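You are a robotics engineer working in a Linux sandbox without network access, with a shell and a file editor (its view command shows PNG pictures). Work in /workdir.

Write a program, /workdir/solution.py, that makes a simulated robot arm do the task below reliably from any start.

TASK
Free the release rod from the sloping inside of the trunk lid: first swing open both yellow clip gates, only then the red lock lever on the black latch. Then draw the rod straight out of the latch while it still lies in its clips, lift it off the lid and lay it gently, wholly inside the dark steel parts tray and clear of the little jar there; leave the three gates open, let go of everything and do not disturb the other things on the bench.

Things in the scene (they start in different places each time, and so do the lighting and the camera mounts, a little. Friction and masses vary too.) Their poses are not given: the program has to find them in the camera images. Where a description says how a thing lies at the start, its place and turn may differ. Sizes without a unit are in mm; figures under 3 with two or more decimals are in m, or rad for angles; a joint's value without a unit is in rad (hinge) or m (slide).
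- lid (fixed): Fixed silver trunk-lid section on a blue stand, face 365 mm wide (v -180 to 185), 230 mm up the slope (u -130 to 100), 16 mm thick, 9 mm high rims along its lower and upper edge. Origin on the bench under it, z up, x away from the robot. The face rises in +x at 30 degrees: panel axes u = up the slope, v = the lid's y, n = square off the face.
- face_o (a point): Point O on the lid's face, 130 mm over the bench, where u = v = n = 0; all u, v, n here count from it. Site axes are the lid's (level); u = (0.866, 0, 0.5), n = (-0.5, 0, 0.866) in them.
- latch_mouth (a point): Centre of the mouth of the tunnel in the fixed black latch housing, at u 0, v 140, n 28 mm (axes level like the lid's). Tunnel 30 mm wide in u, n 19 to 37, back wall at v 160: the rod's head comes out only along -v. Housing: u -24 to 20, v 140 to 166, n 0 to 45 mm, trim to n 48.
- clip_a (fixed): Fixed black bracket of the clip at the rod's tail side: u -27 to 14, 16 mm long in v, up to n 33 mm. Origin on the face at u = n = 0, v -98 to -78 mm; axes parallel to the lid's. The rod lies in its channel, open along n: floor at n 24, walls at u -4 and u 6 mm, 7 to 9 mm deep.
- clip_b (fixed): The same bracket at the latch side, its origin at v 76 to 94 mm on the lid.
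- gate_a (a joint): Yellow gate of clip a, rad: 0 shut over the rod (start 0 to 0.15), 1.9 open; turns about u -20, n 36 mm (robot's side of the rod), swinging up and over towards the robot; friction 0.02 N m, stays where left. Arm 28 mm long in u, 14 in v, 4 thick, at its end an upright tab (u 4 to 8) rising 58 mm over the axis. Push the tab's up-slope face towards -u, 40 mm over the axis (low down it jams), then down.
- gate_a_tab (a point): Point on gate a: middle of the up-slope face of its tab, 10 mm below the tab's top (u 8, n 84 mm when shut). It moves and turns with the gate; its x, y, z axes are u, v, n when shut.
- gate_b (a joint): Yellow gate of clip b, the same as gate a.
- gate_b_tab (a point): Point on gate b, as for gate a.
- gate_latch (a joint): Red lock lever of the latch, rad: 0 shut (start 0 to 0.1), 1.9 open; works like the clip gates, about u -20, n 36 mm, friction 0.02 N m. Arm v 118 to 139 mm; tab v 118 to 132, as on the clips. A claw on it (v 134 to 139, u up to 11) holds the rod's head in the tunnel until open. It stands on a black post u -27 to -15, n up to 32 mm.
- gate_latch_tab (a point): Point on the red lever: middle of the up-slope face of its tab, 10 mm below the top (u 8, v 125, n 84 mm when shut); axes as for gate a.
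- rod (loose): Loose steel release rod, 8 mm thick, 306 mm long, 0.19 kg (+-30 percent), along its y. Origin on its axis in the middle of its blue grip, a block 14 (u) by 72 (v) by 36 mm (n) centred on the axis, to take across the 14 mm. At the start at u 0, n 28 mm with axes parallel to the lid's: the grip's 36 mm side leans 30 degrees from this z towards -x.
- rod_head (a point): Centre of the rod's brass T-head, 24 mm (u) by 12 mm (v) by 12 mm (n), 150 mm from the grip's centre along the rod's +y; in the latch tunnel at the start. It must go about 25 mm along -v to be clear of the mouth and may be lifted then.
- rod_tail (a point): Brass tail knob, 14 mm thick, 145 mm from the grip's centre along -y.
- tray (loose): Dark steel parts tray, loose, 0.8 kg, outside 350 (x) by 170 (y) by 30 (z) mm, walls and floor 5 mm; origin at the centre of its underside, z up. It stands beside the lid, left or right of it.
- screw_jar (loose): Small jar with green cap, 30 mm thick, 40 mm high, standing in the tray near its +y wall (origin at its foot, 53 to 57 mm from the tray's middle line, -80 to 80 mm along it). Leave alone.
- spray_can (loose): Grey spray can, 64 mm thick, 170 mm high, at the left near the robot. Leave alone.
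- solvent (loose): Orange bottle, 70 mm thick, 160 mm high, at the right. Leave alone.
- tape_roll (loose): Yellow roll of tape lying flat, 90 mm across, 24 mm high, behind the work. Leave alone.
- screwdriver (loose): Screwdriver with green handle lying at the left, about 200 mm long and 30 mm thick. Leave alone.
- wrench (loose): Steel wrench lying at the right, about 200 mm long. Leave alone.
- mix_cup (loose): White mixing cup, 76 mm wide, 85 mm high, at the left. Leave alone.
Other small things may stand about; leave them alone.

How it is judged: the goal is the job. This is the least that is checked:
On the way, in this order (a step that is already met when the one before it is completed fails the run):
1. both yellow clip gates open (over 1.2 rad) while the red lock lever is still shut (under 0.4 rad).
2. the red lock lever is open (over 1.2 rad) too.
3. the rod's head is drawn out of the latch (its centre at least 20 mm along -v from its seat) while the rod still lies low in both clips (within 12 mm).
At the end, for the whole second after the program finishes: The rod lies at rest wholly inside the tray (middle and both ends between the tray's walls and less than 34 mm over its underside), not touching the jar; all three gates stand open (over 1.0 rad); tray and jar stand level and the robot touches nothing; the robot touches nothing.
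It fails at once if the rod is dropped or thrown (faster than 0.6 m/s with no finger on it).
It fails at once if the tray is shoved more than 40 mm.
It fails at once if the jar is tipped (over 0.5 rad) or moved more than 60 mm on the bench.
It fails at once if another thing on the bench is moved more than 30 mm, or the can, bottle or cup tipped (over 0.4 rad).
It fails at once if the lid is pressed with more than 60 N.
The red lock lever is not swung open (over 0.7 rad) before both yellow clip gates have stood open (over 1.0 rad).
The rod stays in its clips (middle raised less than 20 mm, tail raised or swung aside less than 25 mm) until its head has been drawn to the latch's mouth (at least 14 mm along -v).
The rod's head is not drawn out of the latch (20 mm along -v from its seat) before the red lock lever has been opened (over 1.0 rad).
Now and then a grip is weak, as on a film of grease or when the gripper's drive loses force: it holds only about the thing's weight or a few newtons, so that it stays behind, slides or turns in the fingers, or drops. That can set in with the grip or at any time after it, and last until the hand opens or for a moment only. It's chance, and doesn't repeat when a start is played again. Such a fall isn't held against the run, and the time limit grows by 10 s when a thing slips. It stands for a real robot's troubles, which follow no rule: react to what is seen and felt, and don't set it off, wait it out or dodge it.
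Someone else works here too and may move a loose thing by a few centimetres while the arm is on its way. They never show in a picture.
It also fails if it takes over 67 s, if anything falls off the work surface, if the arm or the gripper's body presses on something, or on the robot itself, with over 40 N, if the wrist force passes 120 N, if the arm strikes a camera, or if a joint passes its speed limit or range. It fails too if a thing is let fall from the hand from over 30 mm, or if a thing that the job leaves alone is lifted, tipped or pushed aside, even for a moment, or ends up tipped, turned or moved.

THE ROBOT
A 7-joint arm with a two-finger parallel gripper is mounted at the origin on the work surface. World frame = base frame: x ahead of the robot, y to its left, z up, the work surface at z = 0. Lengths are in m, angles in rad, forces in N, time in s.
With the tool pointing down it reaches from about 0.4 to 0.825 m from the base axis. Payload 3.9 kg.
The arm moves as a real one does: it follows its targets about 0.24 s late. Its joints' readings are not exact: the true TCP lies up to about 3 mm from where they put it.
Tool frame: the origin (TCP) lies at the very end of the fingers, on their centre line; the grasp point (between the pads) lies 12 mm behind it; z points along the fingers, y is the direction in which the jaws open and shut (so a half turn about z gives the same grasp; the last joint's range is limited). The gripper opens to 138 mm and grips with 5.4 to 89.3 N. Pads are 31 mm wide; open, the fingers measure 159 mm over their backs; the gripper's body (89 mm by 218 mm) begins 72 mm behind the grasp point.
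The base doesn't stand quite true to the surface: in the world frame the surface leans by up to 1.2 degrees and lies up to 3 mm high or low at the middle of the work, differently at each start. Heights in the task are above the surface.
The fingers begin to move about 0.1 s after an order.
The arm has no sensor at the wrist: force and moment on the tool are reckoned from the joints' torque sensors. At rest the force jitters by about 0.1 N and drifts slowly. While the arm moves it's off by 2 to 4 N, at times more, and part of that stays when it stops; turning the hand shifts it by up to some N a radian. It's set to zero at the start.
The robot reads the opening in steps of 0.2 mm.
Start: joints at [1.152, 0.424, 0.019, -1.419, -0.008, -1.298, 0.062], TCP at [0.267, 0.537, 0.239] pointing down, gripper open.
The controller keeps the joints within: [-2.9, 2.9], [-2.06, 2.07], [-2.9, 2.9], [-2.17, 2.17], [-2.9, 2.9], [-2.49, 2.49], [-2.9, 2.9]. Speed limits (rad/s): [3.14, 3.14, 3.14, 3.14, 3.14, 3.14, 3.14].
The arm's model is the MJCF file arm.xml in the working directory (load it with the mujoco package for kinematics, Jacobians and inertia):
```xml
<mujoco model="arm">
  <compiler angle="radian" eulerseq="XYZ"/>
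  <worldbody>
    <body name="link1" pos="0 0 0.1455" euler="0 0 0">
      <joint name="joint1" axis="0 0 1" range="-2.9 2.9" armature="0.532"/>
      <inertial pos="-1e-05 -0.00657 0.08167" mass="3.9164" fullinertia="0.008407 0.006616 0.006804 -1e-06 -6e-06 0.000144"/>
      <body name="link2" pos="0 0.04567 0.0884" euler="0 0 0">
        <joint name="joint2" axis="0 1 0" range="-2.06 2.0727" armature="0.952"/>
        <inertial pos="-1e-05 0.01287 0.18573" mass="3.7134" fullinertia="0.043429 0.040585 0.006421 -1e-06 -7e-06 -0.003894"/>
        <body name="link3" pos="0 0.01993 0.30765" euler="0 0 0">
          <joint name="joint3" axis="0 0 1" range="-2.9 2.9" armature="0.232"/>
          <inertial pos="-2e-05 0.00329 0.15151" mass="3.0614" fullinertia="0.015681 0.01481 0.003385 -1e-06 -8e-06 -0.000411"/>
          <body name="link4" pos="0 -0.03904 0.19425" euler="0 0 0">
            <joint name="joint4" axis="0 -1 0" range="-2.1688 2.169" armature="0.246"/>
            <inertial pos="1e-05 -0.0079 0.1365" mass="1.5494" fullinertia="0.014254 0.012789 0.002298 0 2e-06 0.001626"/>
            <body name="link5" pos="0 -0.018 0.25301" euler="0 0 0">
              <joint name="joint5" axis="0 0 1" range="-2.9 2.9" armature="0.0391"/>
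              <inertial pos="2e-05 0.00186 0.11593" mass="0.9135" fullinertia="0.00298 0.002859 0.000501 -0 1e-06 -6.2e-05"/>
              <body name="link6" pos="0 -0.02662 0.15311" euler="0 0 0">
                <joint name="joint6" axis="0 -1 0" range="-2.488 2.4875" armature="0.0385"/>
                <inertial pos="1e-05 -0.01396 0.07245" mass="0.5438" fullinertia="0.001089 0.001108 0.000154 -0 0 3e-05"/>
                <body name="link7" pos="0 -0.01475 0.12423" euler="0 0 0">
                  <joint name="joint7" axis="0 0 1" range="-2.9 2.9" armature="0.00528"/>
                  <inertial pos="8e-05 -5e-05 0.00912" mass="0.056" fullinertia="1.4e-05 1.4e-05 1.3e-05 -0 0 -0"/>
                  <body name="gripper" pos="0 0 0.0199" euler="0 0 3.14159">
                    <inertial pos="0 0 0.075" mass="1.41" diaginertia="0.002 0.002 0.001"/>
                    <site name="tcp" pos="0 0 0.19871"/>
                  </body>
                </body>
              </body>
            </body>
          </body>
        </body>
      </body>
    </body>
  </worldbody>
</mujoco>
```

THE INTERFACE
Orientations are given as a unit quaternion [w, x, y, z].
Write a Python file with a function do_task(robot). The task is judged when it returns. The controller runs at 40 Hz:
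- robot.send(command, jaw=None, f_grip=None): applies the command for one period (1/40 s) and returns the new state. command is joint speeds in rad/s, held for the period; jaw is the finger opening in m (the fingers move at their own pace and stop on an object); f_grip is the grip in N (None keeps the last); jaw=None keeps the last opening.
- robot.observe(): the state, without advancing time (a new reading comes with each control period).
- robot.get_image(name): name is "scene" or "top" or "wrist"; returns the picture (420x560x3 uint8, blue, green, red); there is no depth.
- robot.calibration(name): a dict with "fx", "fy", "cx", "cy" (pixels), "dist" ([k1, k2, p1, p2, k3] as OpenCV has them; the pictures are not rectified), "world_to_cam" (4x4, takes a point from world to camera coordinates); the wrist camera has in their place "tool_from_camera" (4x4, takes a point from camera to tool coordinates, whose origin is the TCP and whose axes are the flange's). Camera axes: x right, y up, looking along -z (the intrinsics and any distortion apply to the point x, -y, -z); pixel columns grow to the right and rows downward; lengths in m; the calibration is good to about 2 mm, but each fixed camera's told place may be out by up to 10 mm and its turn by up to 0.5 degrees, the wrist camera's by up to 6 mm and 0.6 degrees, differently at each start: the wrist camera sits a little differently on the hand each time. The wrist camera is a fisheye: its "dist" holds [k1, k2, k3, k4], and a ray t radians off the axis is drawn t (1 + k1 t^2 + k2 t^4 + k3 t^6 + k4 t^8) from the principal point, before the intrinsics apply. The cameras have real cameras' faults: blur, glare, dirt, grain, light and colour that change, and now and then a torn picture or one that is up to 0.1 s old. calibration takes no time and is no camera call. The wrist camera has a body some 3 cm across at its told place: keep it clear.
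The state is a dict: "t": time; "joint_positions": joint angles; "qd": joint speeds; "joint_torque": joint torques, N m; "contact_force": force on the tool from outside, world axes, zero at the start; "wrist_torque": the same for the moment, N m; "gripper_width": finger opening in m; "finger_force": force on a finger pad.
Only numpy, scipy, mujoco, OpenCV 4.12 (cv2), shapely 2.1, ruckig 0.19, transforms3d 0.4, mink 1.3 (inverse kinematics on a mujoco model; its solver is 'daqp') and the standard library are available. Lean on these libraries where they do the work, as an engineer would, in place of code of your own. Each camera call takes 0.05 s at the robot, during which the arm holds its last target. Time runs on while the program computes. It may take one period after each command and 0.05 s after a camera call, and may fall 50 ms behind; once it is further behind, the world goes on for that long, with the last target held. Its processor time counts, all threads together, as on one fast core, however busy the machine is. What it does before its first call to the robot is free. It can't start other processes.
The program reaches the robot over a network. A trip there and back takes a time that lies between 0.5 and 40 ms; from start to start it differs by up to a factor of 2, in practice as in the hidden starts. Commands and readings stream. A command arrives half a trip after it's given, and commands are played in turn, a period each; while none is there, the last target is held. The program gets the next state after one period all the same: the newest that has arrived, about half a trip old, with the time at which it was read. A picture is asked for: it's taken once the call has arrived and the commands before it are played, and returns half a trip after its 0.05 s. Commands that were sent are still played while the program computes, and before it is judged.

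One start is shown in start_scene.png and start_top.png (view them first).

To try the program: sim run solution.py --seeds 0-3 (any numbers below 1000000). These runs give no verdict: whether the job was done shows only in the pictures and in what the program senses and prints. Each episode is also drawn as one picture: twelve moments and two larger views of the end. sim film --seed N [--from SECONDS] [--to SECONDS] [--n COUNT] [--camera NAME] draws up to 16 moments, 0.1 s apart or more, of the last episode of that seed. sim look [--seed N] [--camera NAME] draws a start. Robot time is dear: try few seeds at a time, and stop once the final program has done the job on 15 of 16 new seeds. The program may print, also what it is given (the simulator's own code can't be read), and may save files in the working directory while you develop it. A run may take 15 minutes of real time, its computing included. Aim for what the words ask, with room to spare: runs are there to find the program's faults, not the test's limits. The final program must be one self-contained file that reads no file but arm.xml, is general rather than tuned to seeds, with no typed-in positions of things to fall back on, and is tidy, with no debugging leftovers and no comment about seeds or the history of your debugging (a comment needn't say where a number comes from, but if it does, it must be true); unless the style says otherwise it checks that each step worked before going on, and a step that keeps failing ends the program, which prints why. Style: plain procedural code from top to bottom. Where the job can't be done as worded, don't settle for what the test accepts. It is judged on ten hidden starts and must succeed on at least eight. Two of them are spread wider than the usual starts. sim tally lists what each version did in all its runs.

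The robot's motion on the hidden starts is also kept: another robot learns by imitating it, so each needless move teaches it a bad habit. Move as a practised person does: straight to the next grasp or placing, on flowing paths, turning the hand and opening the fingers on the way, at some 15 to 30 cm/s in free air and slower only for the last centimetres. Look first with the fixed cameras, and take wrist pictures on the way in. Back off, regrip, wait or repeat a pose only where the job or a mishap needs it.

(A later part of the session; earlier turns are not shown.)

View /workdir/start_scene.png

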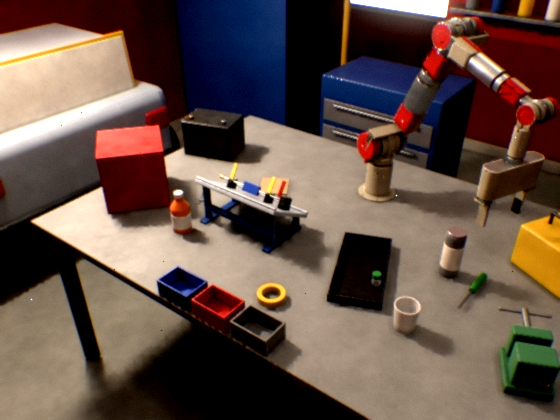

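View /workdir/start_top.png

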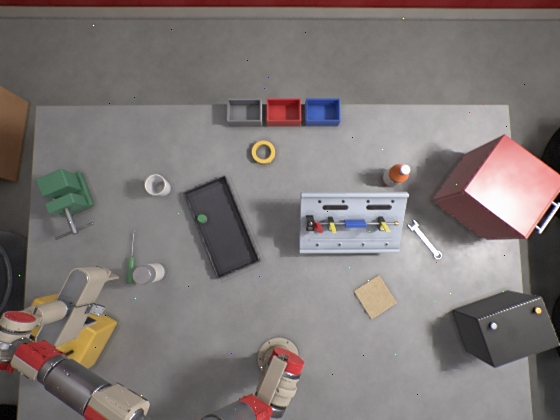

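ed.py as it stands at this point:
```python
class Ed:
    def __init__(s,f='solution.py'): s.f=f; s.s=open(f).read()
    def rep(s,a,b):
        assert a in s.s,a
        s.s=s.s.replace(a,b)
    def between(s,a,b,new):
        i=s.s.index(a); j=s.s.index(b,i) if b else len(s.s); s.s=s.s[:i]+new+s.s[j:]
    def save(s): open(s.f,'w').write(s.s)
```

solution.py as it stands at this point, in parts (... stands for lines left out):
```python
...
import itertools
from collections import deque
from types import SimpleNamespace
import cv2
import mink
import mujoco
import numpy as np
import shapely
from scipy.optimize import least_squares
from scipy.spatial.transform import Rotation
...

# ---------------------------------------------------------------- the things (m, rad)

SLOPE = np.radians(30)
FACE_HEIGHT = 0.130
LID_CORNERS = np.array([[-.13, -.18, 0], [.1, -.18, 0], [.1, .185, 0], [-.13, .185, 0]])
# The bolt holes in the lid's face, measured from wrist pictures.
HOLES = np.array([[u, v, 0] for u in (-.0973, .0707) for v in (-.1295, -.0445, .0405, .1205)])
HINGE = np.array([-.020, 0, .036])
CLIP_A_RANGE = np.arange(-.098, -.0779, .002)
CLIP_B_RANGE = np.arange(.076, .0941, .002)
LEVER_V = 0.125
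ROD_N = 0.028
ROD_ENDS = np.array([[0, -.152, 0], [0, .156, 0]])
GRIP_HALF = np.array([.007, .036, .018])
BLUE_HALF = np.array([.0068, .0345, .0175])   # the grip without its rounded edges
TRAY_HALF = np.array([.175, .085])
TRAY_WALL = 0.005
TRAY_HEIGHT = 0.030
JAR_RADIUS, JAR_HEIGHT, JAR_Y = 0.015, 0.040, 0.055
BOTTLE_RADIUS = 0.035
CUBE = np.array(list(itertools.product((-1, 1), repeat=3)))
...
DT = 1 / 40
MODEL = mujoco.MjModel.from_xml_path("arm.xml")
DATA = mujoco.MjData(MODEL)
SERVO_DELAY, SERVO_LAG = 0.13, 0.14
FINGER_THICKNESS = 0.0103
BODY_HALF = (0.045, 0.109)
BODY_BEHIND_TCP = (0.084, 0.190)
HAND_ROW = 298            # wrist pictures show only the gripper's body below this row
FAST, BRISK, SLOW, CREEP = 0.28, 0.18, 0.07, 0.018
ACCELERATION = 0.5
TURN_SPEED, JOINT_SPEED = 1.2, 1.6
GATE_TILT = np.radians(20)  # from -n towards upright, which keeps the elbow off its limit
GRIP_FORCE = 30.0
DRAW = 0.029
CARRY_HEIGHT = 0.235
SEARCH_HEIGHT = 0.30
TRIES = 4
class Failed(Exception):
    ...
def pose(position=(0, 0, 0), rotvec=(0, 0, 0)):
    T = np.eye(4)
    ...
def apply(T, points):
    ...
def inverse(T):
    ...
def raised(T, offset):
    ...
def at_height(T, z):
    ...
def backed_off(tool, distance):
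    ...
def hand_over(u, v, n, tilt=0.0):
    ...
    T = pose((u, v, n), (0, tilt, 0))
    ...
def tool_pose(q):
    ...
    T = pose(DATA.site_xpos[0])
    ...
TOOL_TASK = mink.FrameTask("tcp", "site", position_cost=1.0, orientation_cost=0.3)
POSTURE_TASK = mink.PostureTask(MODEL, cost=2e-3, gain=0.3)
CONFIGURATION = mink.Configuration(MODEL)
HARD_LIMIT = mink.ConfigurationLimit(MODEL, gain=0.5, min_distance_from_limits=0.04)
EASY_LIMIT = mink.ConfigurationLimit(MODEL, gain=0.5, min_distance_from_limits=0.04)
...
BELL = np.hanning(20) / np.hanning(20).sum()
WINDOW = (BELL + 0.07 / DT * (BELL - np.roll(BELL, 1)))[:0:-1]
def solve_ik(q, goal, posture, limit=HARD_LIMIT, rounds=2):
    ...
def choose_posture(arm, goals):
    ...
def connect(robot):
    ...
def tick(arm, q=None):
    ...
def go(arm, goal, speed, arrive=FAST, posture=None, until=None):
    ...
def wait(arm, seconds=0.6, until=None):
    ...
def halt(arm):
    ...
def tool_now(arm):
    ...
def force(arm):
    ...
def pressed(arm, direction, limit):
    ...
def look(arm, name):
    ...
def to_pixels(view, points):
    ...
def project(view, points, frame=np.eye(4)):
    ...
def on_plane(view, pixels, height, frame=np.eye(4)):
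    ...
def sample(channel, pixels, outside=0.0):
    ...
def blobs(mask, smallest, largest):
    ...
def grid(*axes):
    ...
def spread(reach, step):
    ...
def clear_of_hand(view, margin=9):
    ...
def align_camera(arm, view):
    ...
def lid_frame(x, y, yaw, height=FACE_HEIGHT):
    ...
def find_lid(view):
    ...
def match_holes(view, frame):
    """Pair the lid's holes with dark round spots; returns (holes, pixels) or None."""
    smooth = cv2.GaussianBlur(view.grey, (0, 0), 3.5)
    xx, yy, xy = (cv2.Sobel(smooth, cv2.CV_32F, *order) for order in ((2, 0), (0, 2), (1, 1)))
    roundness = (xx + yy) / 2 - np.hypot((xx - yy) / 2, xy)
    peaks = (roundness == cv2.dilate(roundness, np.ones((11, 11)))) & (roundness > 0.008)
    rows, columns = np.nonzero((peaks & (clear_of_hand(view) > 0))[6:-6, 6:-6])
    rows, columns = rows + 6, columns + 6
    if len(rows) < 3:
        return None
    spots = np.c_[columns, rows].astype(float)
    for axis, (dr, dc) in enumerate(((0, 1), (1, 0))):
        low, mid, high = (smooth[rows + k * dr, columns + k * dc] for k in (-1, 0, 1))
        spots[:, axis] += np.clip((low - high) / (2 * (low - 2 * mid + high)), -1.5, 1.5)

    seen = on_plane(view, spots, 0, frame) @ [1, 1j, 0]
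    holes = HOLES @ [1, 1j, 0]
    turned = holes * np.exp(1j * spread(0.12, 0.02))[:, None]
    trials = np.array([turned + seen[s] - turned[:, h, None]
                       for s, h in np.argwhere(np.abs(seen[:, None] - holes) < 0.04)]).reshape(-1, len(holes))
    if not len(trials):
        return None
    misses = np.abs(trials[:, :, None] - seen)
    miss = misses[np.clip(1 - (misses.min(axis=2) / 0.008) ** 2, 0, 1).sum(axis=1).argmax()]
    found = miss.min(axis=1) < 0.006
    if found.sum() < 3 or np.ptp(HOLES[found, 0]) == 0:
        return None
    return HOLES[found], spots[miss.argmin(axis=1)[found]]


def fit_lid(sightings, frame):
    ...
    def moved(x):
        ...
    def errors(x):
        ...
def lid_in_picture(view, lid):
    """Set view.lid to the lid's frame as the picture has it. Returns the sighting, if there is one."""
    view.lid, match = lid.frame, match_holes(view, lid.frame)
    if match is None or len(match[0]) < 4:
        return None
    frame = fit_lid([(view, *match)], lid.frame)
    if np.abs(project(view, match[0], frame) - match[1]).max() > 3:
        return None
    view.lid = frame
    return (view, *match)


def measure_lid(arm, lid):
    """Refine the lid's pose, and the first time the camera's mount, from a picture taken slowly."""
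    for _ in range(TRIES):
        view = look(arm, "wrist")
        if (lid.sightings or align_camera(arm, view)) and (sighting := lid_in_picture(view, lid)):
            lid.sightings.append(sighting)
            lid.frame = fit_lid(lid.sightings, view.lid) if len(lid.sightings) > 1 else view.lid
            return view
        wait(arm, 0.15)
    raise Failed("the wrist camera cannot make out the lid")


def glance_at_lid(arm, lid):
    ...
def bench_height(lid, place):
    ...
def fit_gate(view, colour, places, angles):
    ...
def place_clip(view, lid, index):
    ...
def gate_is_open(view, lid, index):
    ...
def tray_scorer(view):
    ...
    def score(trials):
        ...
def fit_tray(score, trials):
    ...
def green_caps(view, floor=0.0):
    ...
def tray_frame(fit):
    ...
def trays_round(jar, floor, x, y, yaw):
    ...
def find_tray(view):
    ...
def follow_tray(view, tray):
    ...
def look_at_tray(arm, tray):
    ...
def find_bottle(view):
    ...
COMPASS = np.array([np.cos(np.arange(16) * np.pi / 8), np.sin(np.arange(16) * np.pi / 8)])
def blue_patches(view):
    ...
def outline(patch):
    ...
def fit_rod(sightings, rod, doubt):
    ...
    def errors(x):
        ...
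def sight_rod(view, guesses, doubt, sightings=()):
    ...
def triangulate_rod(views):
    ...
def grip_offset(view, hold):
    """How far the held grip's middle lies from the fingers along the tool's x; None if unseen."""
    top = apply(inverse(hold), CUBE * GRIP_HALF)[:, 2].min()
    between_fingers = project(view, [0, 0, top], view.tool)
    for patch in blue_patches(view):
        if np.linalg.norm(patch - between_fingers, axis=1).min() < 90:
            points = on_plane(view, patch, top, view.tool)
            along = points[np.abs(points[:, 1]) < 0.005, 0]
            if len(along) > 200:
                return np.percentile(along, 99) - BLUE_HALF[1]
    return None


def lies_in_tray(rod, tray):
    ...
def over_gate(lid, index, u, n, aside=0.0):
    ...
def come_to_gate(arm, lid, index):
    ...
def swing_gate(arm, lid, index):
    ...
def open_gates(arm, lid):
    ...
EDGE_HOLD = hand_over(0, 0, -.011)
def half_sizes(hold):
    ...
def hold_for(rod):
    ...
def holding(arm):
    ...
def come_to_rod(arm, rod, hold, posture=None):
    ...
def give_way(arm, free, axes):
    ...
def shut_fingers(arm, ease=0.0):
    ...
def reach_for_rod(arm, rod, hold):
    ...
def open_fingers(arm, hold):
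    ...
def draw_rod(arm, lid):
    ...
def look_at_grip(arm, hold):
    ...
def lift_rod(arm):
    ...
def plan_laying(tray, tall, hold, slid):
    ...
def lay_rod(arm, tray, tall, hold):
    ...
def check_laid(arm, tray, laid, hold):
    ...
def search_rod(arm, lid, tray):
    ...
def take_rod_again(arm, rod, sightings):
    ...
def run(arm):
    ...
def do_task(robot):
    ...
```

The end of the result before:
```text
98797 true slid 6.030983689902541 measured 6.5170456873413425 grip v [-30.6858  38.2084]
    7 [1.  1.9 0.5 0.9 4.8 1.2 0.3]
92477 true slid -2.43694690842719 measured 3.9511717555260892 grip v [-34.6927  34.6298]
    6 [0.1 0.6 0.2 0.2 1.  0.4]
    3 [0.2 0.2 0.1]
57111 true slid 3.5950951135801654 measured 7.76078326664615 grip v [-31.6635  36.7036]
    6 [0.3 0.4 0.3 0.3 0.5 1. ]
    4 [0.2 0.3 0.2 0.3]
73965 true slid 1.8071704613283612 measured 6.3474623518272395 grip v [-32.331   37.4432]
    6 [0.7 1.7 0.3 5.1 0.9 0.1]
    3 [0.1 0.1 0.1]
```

```bash
cd /workdir; python - <<'E'
from ed import Ed
e=Ed(); rep,between=e.rep,e.between
rep("(-.1295, -.0445, .0405, .1205)","(-.130, -.045, .040, .120)")
rep("return np.percentile(along, 99) - BLUE_HALF[1]","return np.percentile(along, 99) - GRIP_HALF[1] - 0.002   # the end face adds about 2 mm")
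between("    view.lid, match = lid.frame","def measure_lid",'''    view.lid = lid.frame
    holes, spots = match_holes(view, lid.frame)
    while len(holes) >= 4 and np.ptp(holes[:, 0]) > 0:
        frame = fit_lid([(view, holes, spots)], lid.frame)
        misses = np.linalg.norm(project(view, holes, frame) - spots, axis=1)
        if misses.max() < 2:
            view.lid = frame
            return view, holes, spots
        holes, spots = holes[misses < misses.max()], spots[misses < misses.max()]
    return None


''')
rep("returns (holes, pixels) or None.","returns the holes and their pixels.")
rep("    if len(rows) < 3:\n        return None\n","    if not len(rows):\n        return [], []\n")
rep("    if not len(trials):\n        return None\n","    if not len(trials):\n        return [], []\n")
rep("    if found.sum() < 3 or np.ptp(HOLES[found, 0]) == 0:\n        return None\n","")
e.save()
E
cat > runs.sh <<'E'
cat solution.py rec_tail.py $2 > dev.py; sim run dev.py --seeds $1 > last.txt; grep -v -E 'fit_rod|find_lid|plan_laying|lift_rod: True|drawn, pic|printed|lies_in_tray: True' last.txt | sed 's/(forces.*limit)//; s/, dtype=float32//' | awk '/fit_gate/{printf "%s", substr($0,index($0,"["))" "; next} /lid_in_picture/{printf "%s ", $NF; next} {print}'
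E
bash runs.sh 100-107
```

```text
seed 100: ran (25.48 s, 0.35 s of it while the program computed)
  peaks : {'wrist_N': 18.27, 'joint_speed': 0.41}
     0.07- 0.07 find_tray: (([ 0.4903, 0.1384, 0.  , -0.12 ]), ([0.0466, 0.0564, 0.037 ]))
     4.47- 4.47 align_camera: (True, ([1., 1., 0.]))
6) [-0.078 0.  ] 6) [-0.078 1.5 ] [0.088 0.15 ] None) [0.084 1.7 ] 5) [0.125 1.5 ]     13.78-15.07 reach_for_rod: (True, ([-0.1, -3.1, -0.9, 0.1, 0. , 0.2]))
    15.07-15.38 shut_fingers: (([ 3.056 , -1.3127, -1.7536]), 0.01392)
    15.46-15.46 grip_offset: 0.0009813480589031757
    16.36-16.36 grip_offset: 0.0009875098852991943
    15.07-16.36 draw_rod: (([ 0.4, -30.3, 19.9, 89.7,  0.2, 179.9]), ([ 0.5184, 2.1693, -0.3032]))
    19.96-19.96 follow_tray: (True, ([ 0.4917, 0.1516, 0.0019, -0.13 ]), ([1.0297]), ([0.0456, 0.0579, 0.037 ]))
    19.96-19.96 grip_offset: 0.0031205691618285698
    17.06-22.31 lay_rod: (True, ([ -5.5, -15.6, 12.4,  0. ,  0. , 179.9]), ([-3.233 , 1.4496, 6.3677]))
    24.12-24.12 follow_tray: (True, ([ 0.4917, 0.1516, 0.0019, -0.13 ]), ([1.0739]), ([0.0444, 0.0572, 0.037 ]))
    22.31-24.12 check_laid: [ -3.4 -16.7 23.2 -91.  0.8 -0. ]
    The gates were seen open and the rod lies in the tray.
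    data/r_17413.pkl
seed 101: ran (23.52 s, 0.24 s of it while the program computed)
  peaks : {'wrist_N': 14.86, 'joint_speed': 0.47}
     0.06- 0.06 find_tray: (([ 0.5091, -0.0957, 0.  , 0.246 ]), ([0.0241, 0.0511, 0.037 ]))
     2.28- 2.28 align_camera: (True, ([ 1. , -0.5, 0. ]))
7) [-0.08 0. ] 6) [-0.084 1.7 ] [0.078 0.15 ] 4) [0.078 1.5 ] 5) [0.125 1.6 ]     11.61-12.93 reach_for_rod: (True, ([ 0.1, -0.7, -1.5, -0. , -0. , 0.1]))
    12.93-13.23 shut_fingers: (([ 4.0792, 0.4747, -0.2864]), 0.01392)
    13.31-13.31 grip_offset: -0.0016107096182162491
    14.60-14.60 grip_offset: -0.0016079177614760267
    12.93-14.60 draw_rod: (([ -0.9, -26.6, 18.4, 89.9, -0.2, 179.9]), ([ 2.9658, 2.0812, -0.2029]))
    17.89-17.89 follow_tray: (True, ([ 0.5123, -0.0989, 0.0006, 0.267 ]), ([1.1217]), ([0.0227, 0.0573, 0.037 ]))
    17.89-17.89 grip_offset: -0.0007350444826620863
    15.35-20.34 lay_rod: (True, ([ -1.1, -19.9,  11.7,  0.4,  0.1, -180. ]), ([-1.0644, 1.2886, 6.244 ]))
    22.14-22.14 follow_tray: (True, ([ 0.509 , -0.0979, 0.0006, 0.273 ]), ([1.1892]), ([0.023 , 0.0571, 0.037 ]))
    20.34-22.14 check_laid: [ -0.1 -22.1 23. -90.2  0.6  0.5]
    The gates were seen open and the rod lies in the tray.
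    data/r_91061.pkl
seed 102: ran (25.02 s, 0.31 s of it while the program computed)
  peaks : {'wrist_N': 11.98, 'joint_speed': 0.42}
     0.06- 0.06 find_tray: (([0.6262, 0.29 , 0.  , 0.16 ]), ([0.017 , 0.0599, 0.037 ]))
     3.82- 3.82 align_camera: (True, ([-6.5, 1.5, 0. ]))
6) [-0.096 0.  ] 6) [-0.096 1.7 ] [0.084 0.  ] None) [0.084 1.9 ] 5) [0.125 1.7 ]     13.28-14.57 reach_for_rod: (True, ([ 0.5, -1.1, -1. , 0. , 0. , 0.1]))
    14.57-14.88 shut_fingers: (([ 3.1665, -1.0879, 0.2218]), 0.01392)
    14.94-14.94 grip_offset: 0.00030522088775227114
    15.92-15.92 grip_offset: -0.00012606723704880994
    14.57-15.92 draw_rod: (([ 0.9, -28. , 18. , 89.7,  0.3, 179.9]), ([10.7633, 2.4236, 3.1567]))
    19.71-19.71 follow_tray: (True, ([ 0.6146, 0.2813, -0.0059, 0.167 ]), ([0.9498]), ([0.0116, 0.0583, 0.037 ]))
    19.71-19.71 grip_offset: 0.0019676235052351696
    16.67-21.86 lay_rod: (True, ([ -2.6, -19.7,  19.2,  0. ,  -0.2, -180. ]), ([-0.5849, 1.2183, 4.4454]))
    23.65-23.65 follow_tray: (True, ([ 0.6142, 0.2821, -0.0059, 0.167 ]), ([1.0111]), ([0.0128, 0.0581, 0.037 ]))
    21.86-23.65 check_laid: [ 0.6 -23.  29.1 -89.5 -2.7 -1.8]
    The gates were seen open and the rod lies in the tray.
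    data/r_62130.pkl
seed 103: ran (23.41 s, 0.25 s of it while the program computed)
  peaks : {'wrist_N': 18.04, 'joint_speed': 0.37}
     0.07- 0.07 find_tray: (([ 0.5084, -0.1834, 0.  , 0.  ]), ([0.067 , 0.0492, 0.037 ]))
     2.39- 2.39 align_camera: (True, ([ 0. , -2.5, 0. ]))
7) [-0.088 0.15 ] 6) [-0.088 1.6 ] [0.092 0.  ] 4) [0.092 1.7 ] 5) [0.125 1.6 ]     11.81-13.11 reach_for_rod: (True, ([-0. , -0.7, -0.9, -0.1, -0. , 0. ]))
    13.11-13.41 shut_fingers: (([-0.1371, -1.4641, -2.2528]), 0.01392)
    13.48-13.48 grip_offset: -0.0017283286644659054
    14.42-14.42 grip_offset: -0.0017283286644659123
    13.11-14.42 draw_rod: (([ -0.8, -27.6, 18.6, 90.1,  0.1, 180. ]), ([3.7996, 2.9956, 2.2086]))
    17.65-17.65 follow_tray: (True, ([ 0.5044, -0.2077, -0.0002, 0.008 ]), ([1.0174]), ([0.0665, 0.0578, 0.037 ]))
    17.65-17.65 grip_offset: -0.0013199459930853443
    15.14-20.18 lay_rod: (True, ([ -1.1, -17.7,  9.4,  0.1, -0. , 179.9]), ([-2.2639, -1.6619, 6.4874]))
    22.01-22.01 follow_tray: (True, ([ 0.5037, -0.2077, -0.0002, 0.021 ]), ([1.0387]), ([0.0686, 0.0574, 0.037 ]))
    20.18-22.01 check_laid: [ -2.7 -19.7 18.8 -91.2 -1.6 -1.6]
    The gates were seen open and the rod lies in the tray.
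    data/r_56724.pkl
seed 104: ran (24.82 s, 0.22 s of it while the program computed)
  peaks : {'wrist_N': 15.41, 'joint_speed': 0.41}
     0.07- 0.07 find_tray: (([0.5424, 0.2851, 0.  , 0.24 ]), ([0.0485, 0.0581, 0.037 ]))
     3.86- 3.86 align_camera: (True, ([1. , 1.5, 0. ]))
6) [-0.096 0.  ] 6) [-0.096 1.4 ]      6.57- 6.57 fit_gate: None 4) [0.09 1.6 ] 5) [0.125 1.6 ]     13.35-14.65 reach_for_rod: (True, ([-0.6, -3.6, -0.6, 0.1, -0. , 0.3]))
    14.65-14.95 shut_fingers: (([ 2.68 , -0.7455, -2.4471]), 0.01392)
    15.03-15.03 grip_offset: -0.0020588429110038383
    16.01-16.01 grip_offset: -0.0020620253075138897
    14.65-16.01 draw_rod: (([ 0.4, -28.3, 18.6, 90. ,  0. , 179.9]), ([4.5685, 2.3654, 1.4244]))
    19.42-19.42 follow_tray: (True, ([0.5539, 0.2848, 0.0002, 0.244 ]), ([1.0945]), ([0.0466, 0.0562, 0.037 ]))
    19.42-19.42 grip_offset: -0.0007569651745461588
    16.73-21.62 lay_rod: (True, ([ -0.6, -17.7, 16. , -0.1, -0. , 179.9]), ([-2.3912, -1.2231, 7.0405]))
    23.43-23.43 follow_tray: (True, ([0.5521, 0.283 , 0.0002, 0.247 ]), ([1.1092]), ([0.0462, 0.0581, 0.037 ]))
    21.62-23.43 check_laid: [ 2.4 -17.2 26.6 -90.5  0.5  0.4]
    The gates were seen open and the rod lies in the tray.
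    data/r_42481.pkl
seed 105: ran (25.71 s, 0.15 s of it while the program computed)
  peaks : {'wrist_N': 14.78, 'joint_speed': 0.49}
     0.06- 0.06 find_tray: (([ 0.4891, 0.2529, 0.  , -0.135 ]), ([0.0191, 0.0593, 0.037 ]))
     3.67- 3.67 align_camera: (True, ([-3., -6., 0.]))
None)      3.90- 3.90 align_camera: (True, ([2.5, 2. , 0. ]))
5) [-0.086 0.  ] 7) [-0.086 1.5 ] [0.08 0. ] None) [0.076 1.7 ] 5) [0.125 1.5 ]     13.15-14.53 reach_for_rod: (True, ([ 2.8, 1.6, -1.7, -0.2, 0.1, -0.1]))
    14.53-14.82 shut_fingers: (([-11.9256,  6.3509, -1.6255]), 0.01416)
    14.89-14.89 grip_offset: 0.0020627235852079834
    15.96-15.96 grip_offset: 0.0020536411107657474
    14.53-15.96 draw_rod: (([ -5. , -33. ,  19.3,  89.6,  0.1, -179.8]), ([-8.8107, 1.9649, -2.234 ]))
    19.71-19.71 follow_tray: (True, ([ 0.4816, 0.2333, 0.0091, -0.079 ]), ([0.9715]), ([0.0193, 0.0564, 0.037 ]))
    19.71-19.71 grip_offset: 0.004625387667400701
    16.68-22.53 lay_rod: (True, ([ -6.1, -21.5,  3.7,  0. , -0. , 179.9]), ([-0.0867, -1.9403, 5.7195]))
    24.32-24.32 follow_tray: (True, ([ 0.479 , 0.232 , 0.0091, -0.111 ]), ([1.0574]), ([0.019 , 0.0577, 0.037 ]))
    22.53-24.32 check_laid: [ 1. -27.1 16.7 -88.8  0.7  2.5]
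    The gates were seen open and the rod lies in the tray.
    data/r_30677.pkl
seed 106: ran (23.75 s, 0.31 s of it while the program computed)
  peaks : {'wrist_N': 12.2, 'joint_speed': 0.29}
     0.07- 0.07 find_tray: (([ 0.6395, -0.2706, 0.  , -0.021 ]), ([0.0022, 0.0481, 0.037 ]))
     2.84- 2.84 align_camera: (True, ([-2.5, -0.5, 0. ]))
6) [-0.086 0.15 ] 6) [-0.086 1.6 ] [0.078 0.15 ] 4) [0.078 1.6 ] 5) [0.125 1.6 ]     12.19-13.49 reach_for_rod: (True, ([-1.2, -0.4, -0.8, 0.1, -0.1, 0.1]))
    13.49-13.79 shut_fingers: (([ 3.6575, -0.4419, -0.9465]), 0.01392)
    13.87-13.87 grip_offset: -0.00039437088857450196
    14.79-14.79 grip_offset: -0.00039026144717805265
    13.49-14.79 draw_rod: (([ 0.5, -28. , 18.6, 90.2,  0.1, 180. ]), ([3.6586, 0.7329, 1.1584]))
    17.95-17.95 follow_tray: (True, ([ 0.6362, -0.262 , 0.0038, -0.034 ]), ([1.11]), ([0.0017, 0.0502, 0.037 ]))
    17.95-17.95 grip_offset: 4.1142170748112786e-05
    15.49-20.52 lay_rod: (True, ([ -2.3, -16.5,  9.6,  0.3,  0. , 179.9]), ([ 1.6107, -0.7628, 6.643 ]))
    22.33-22.33 follow_tray: (True, ([ 0.6362, -0.2692, 0.0038, 0.008 ]), ([1.1575]), ([0.0046, 0.0569, 0.037 ]))
    20.52-22.33 check_laid: [ -2.5 -8.6 20.1 -93.9 -0.5 -0.5]
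    The gates were seen open and the rod lies in the tray.
    data/r_67693.pkl
seed 107: ran (25.2 s, 0.21 s of it while the program computed)
  peaks : {'wrist_N': 14.73, 'joint_speed': 0.54}
     0.07- 0.07 find_tray: (([0.4938, 0.0913, 0.  , 0.311 ]), ([-0.0611, 0.0565, 0.037 ]))
     4.11- 4.11 align_camera: (True, ([-3.5, -0.5, 0. ]))
6) [-0.092 0.  ] 6) [-0.092 1.5 ] [0.076 0.15 ] 4) [0.08 1.5 ] 5) [0.125 1.5 ]     13.60-14.93 reach_for_rod: (True, ([ 1. , 0.1, -1.2, 0. , 0.1, 0. ]))
    14.93-15.22 shut_fingers: (([ 4.1218, -0.1988, 0.5147]), 0.01392)
    15.30-15.30 grip_offset: -0.004375276198001965
    16.35-16.35 grip_offset: -0.0030768765633855995
    14.93-16.35 draw_rod: (([  0.9, -25.1,  17.9,  90.1,  -0.3, -180. ]), ([7.7737, 2.9747, 2.5341]))
    19.82-19.82 follow_tray: (True, ([0.4936, 0.104 , 0.0003, 0.32 ]), ([1.0756]), ([-0.0644, 0.0558, 0.037 ]))
    19.82-19.82 grip_offset: 0.00160095734137688
    17.05-22.00 lay_rod: (True, ([  0.2,  6.3,  16.6,  0. ,  -0.6, -179.9]), ([-0.3084, 0.6283, 8.0398]))
    23.80-23.80 follow_tray: (True, ([0.4906, 0.1028, 0.0003, 0.317 ]), ([1.11]), ([-0.0612, 0.0569, 0.037 ]))
    22.00-23.80 check_laid: [ 2.4  6.8 28. -90.9  1.3  1.7]
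    The gates were seen open and the rod lies in the tray.
    data/r_60469.pkl
8 run
```

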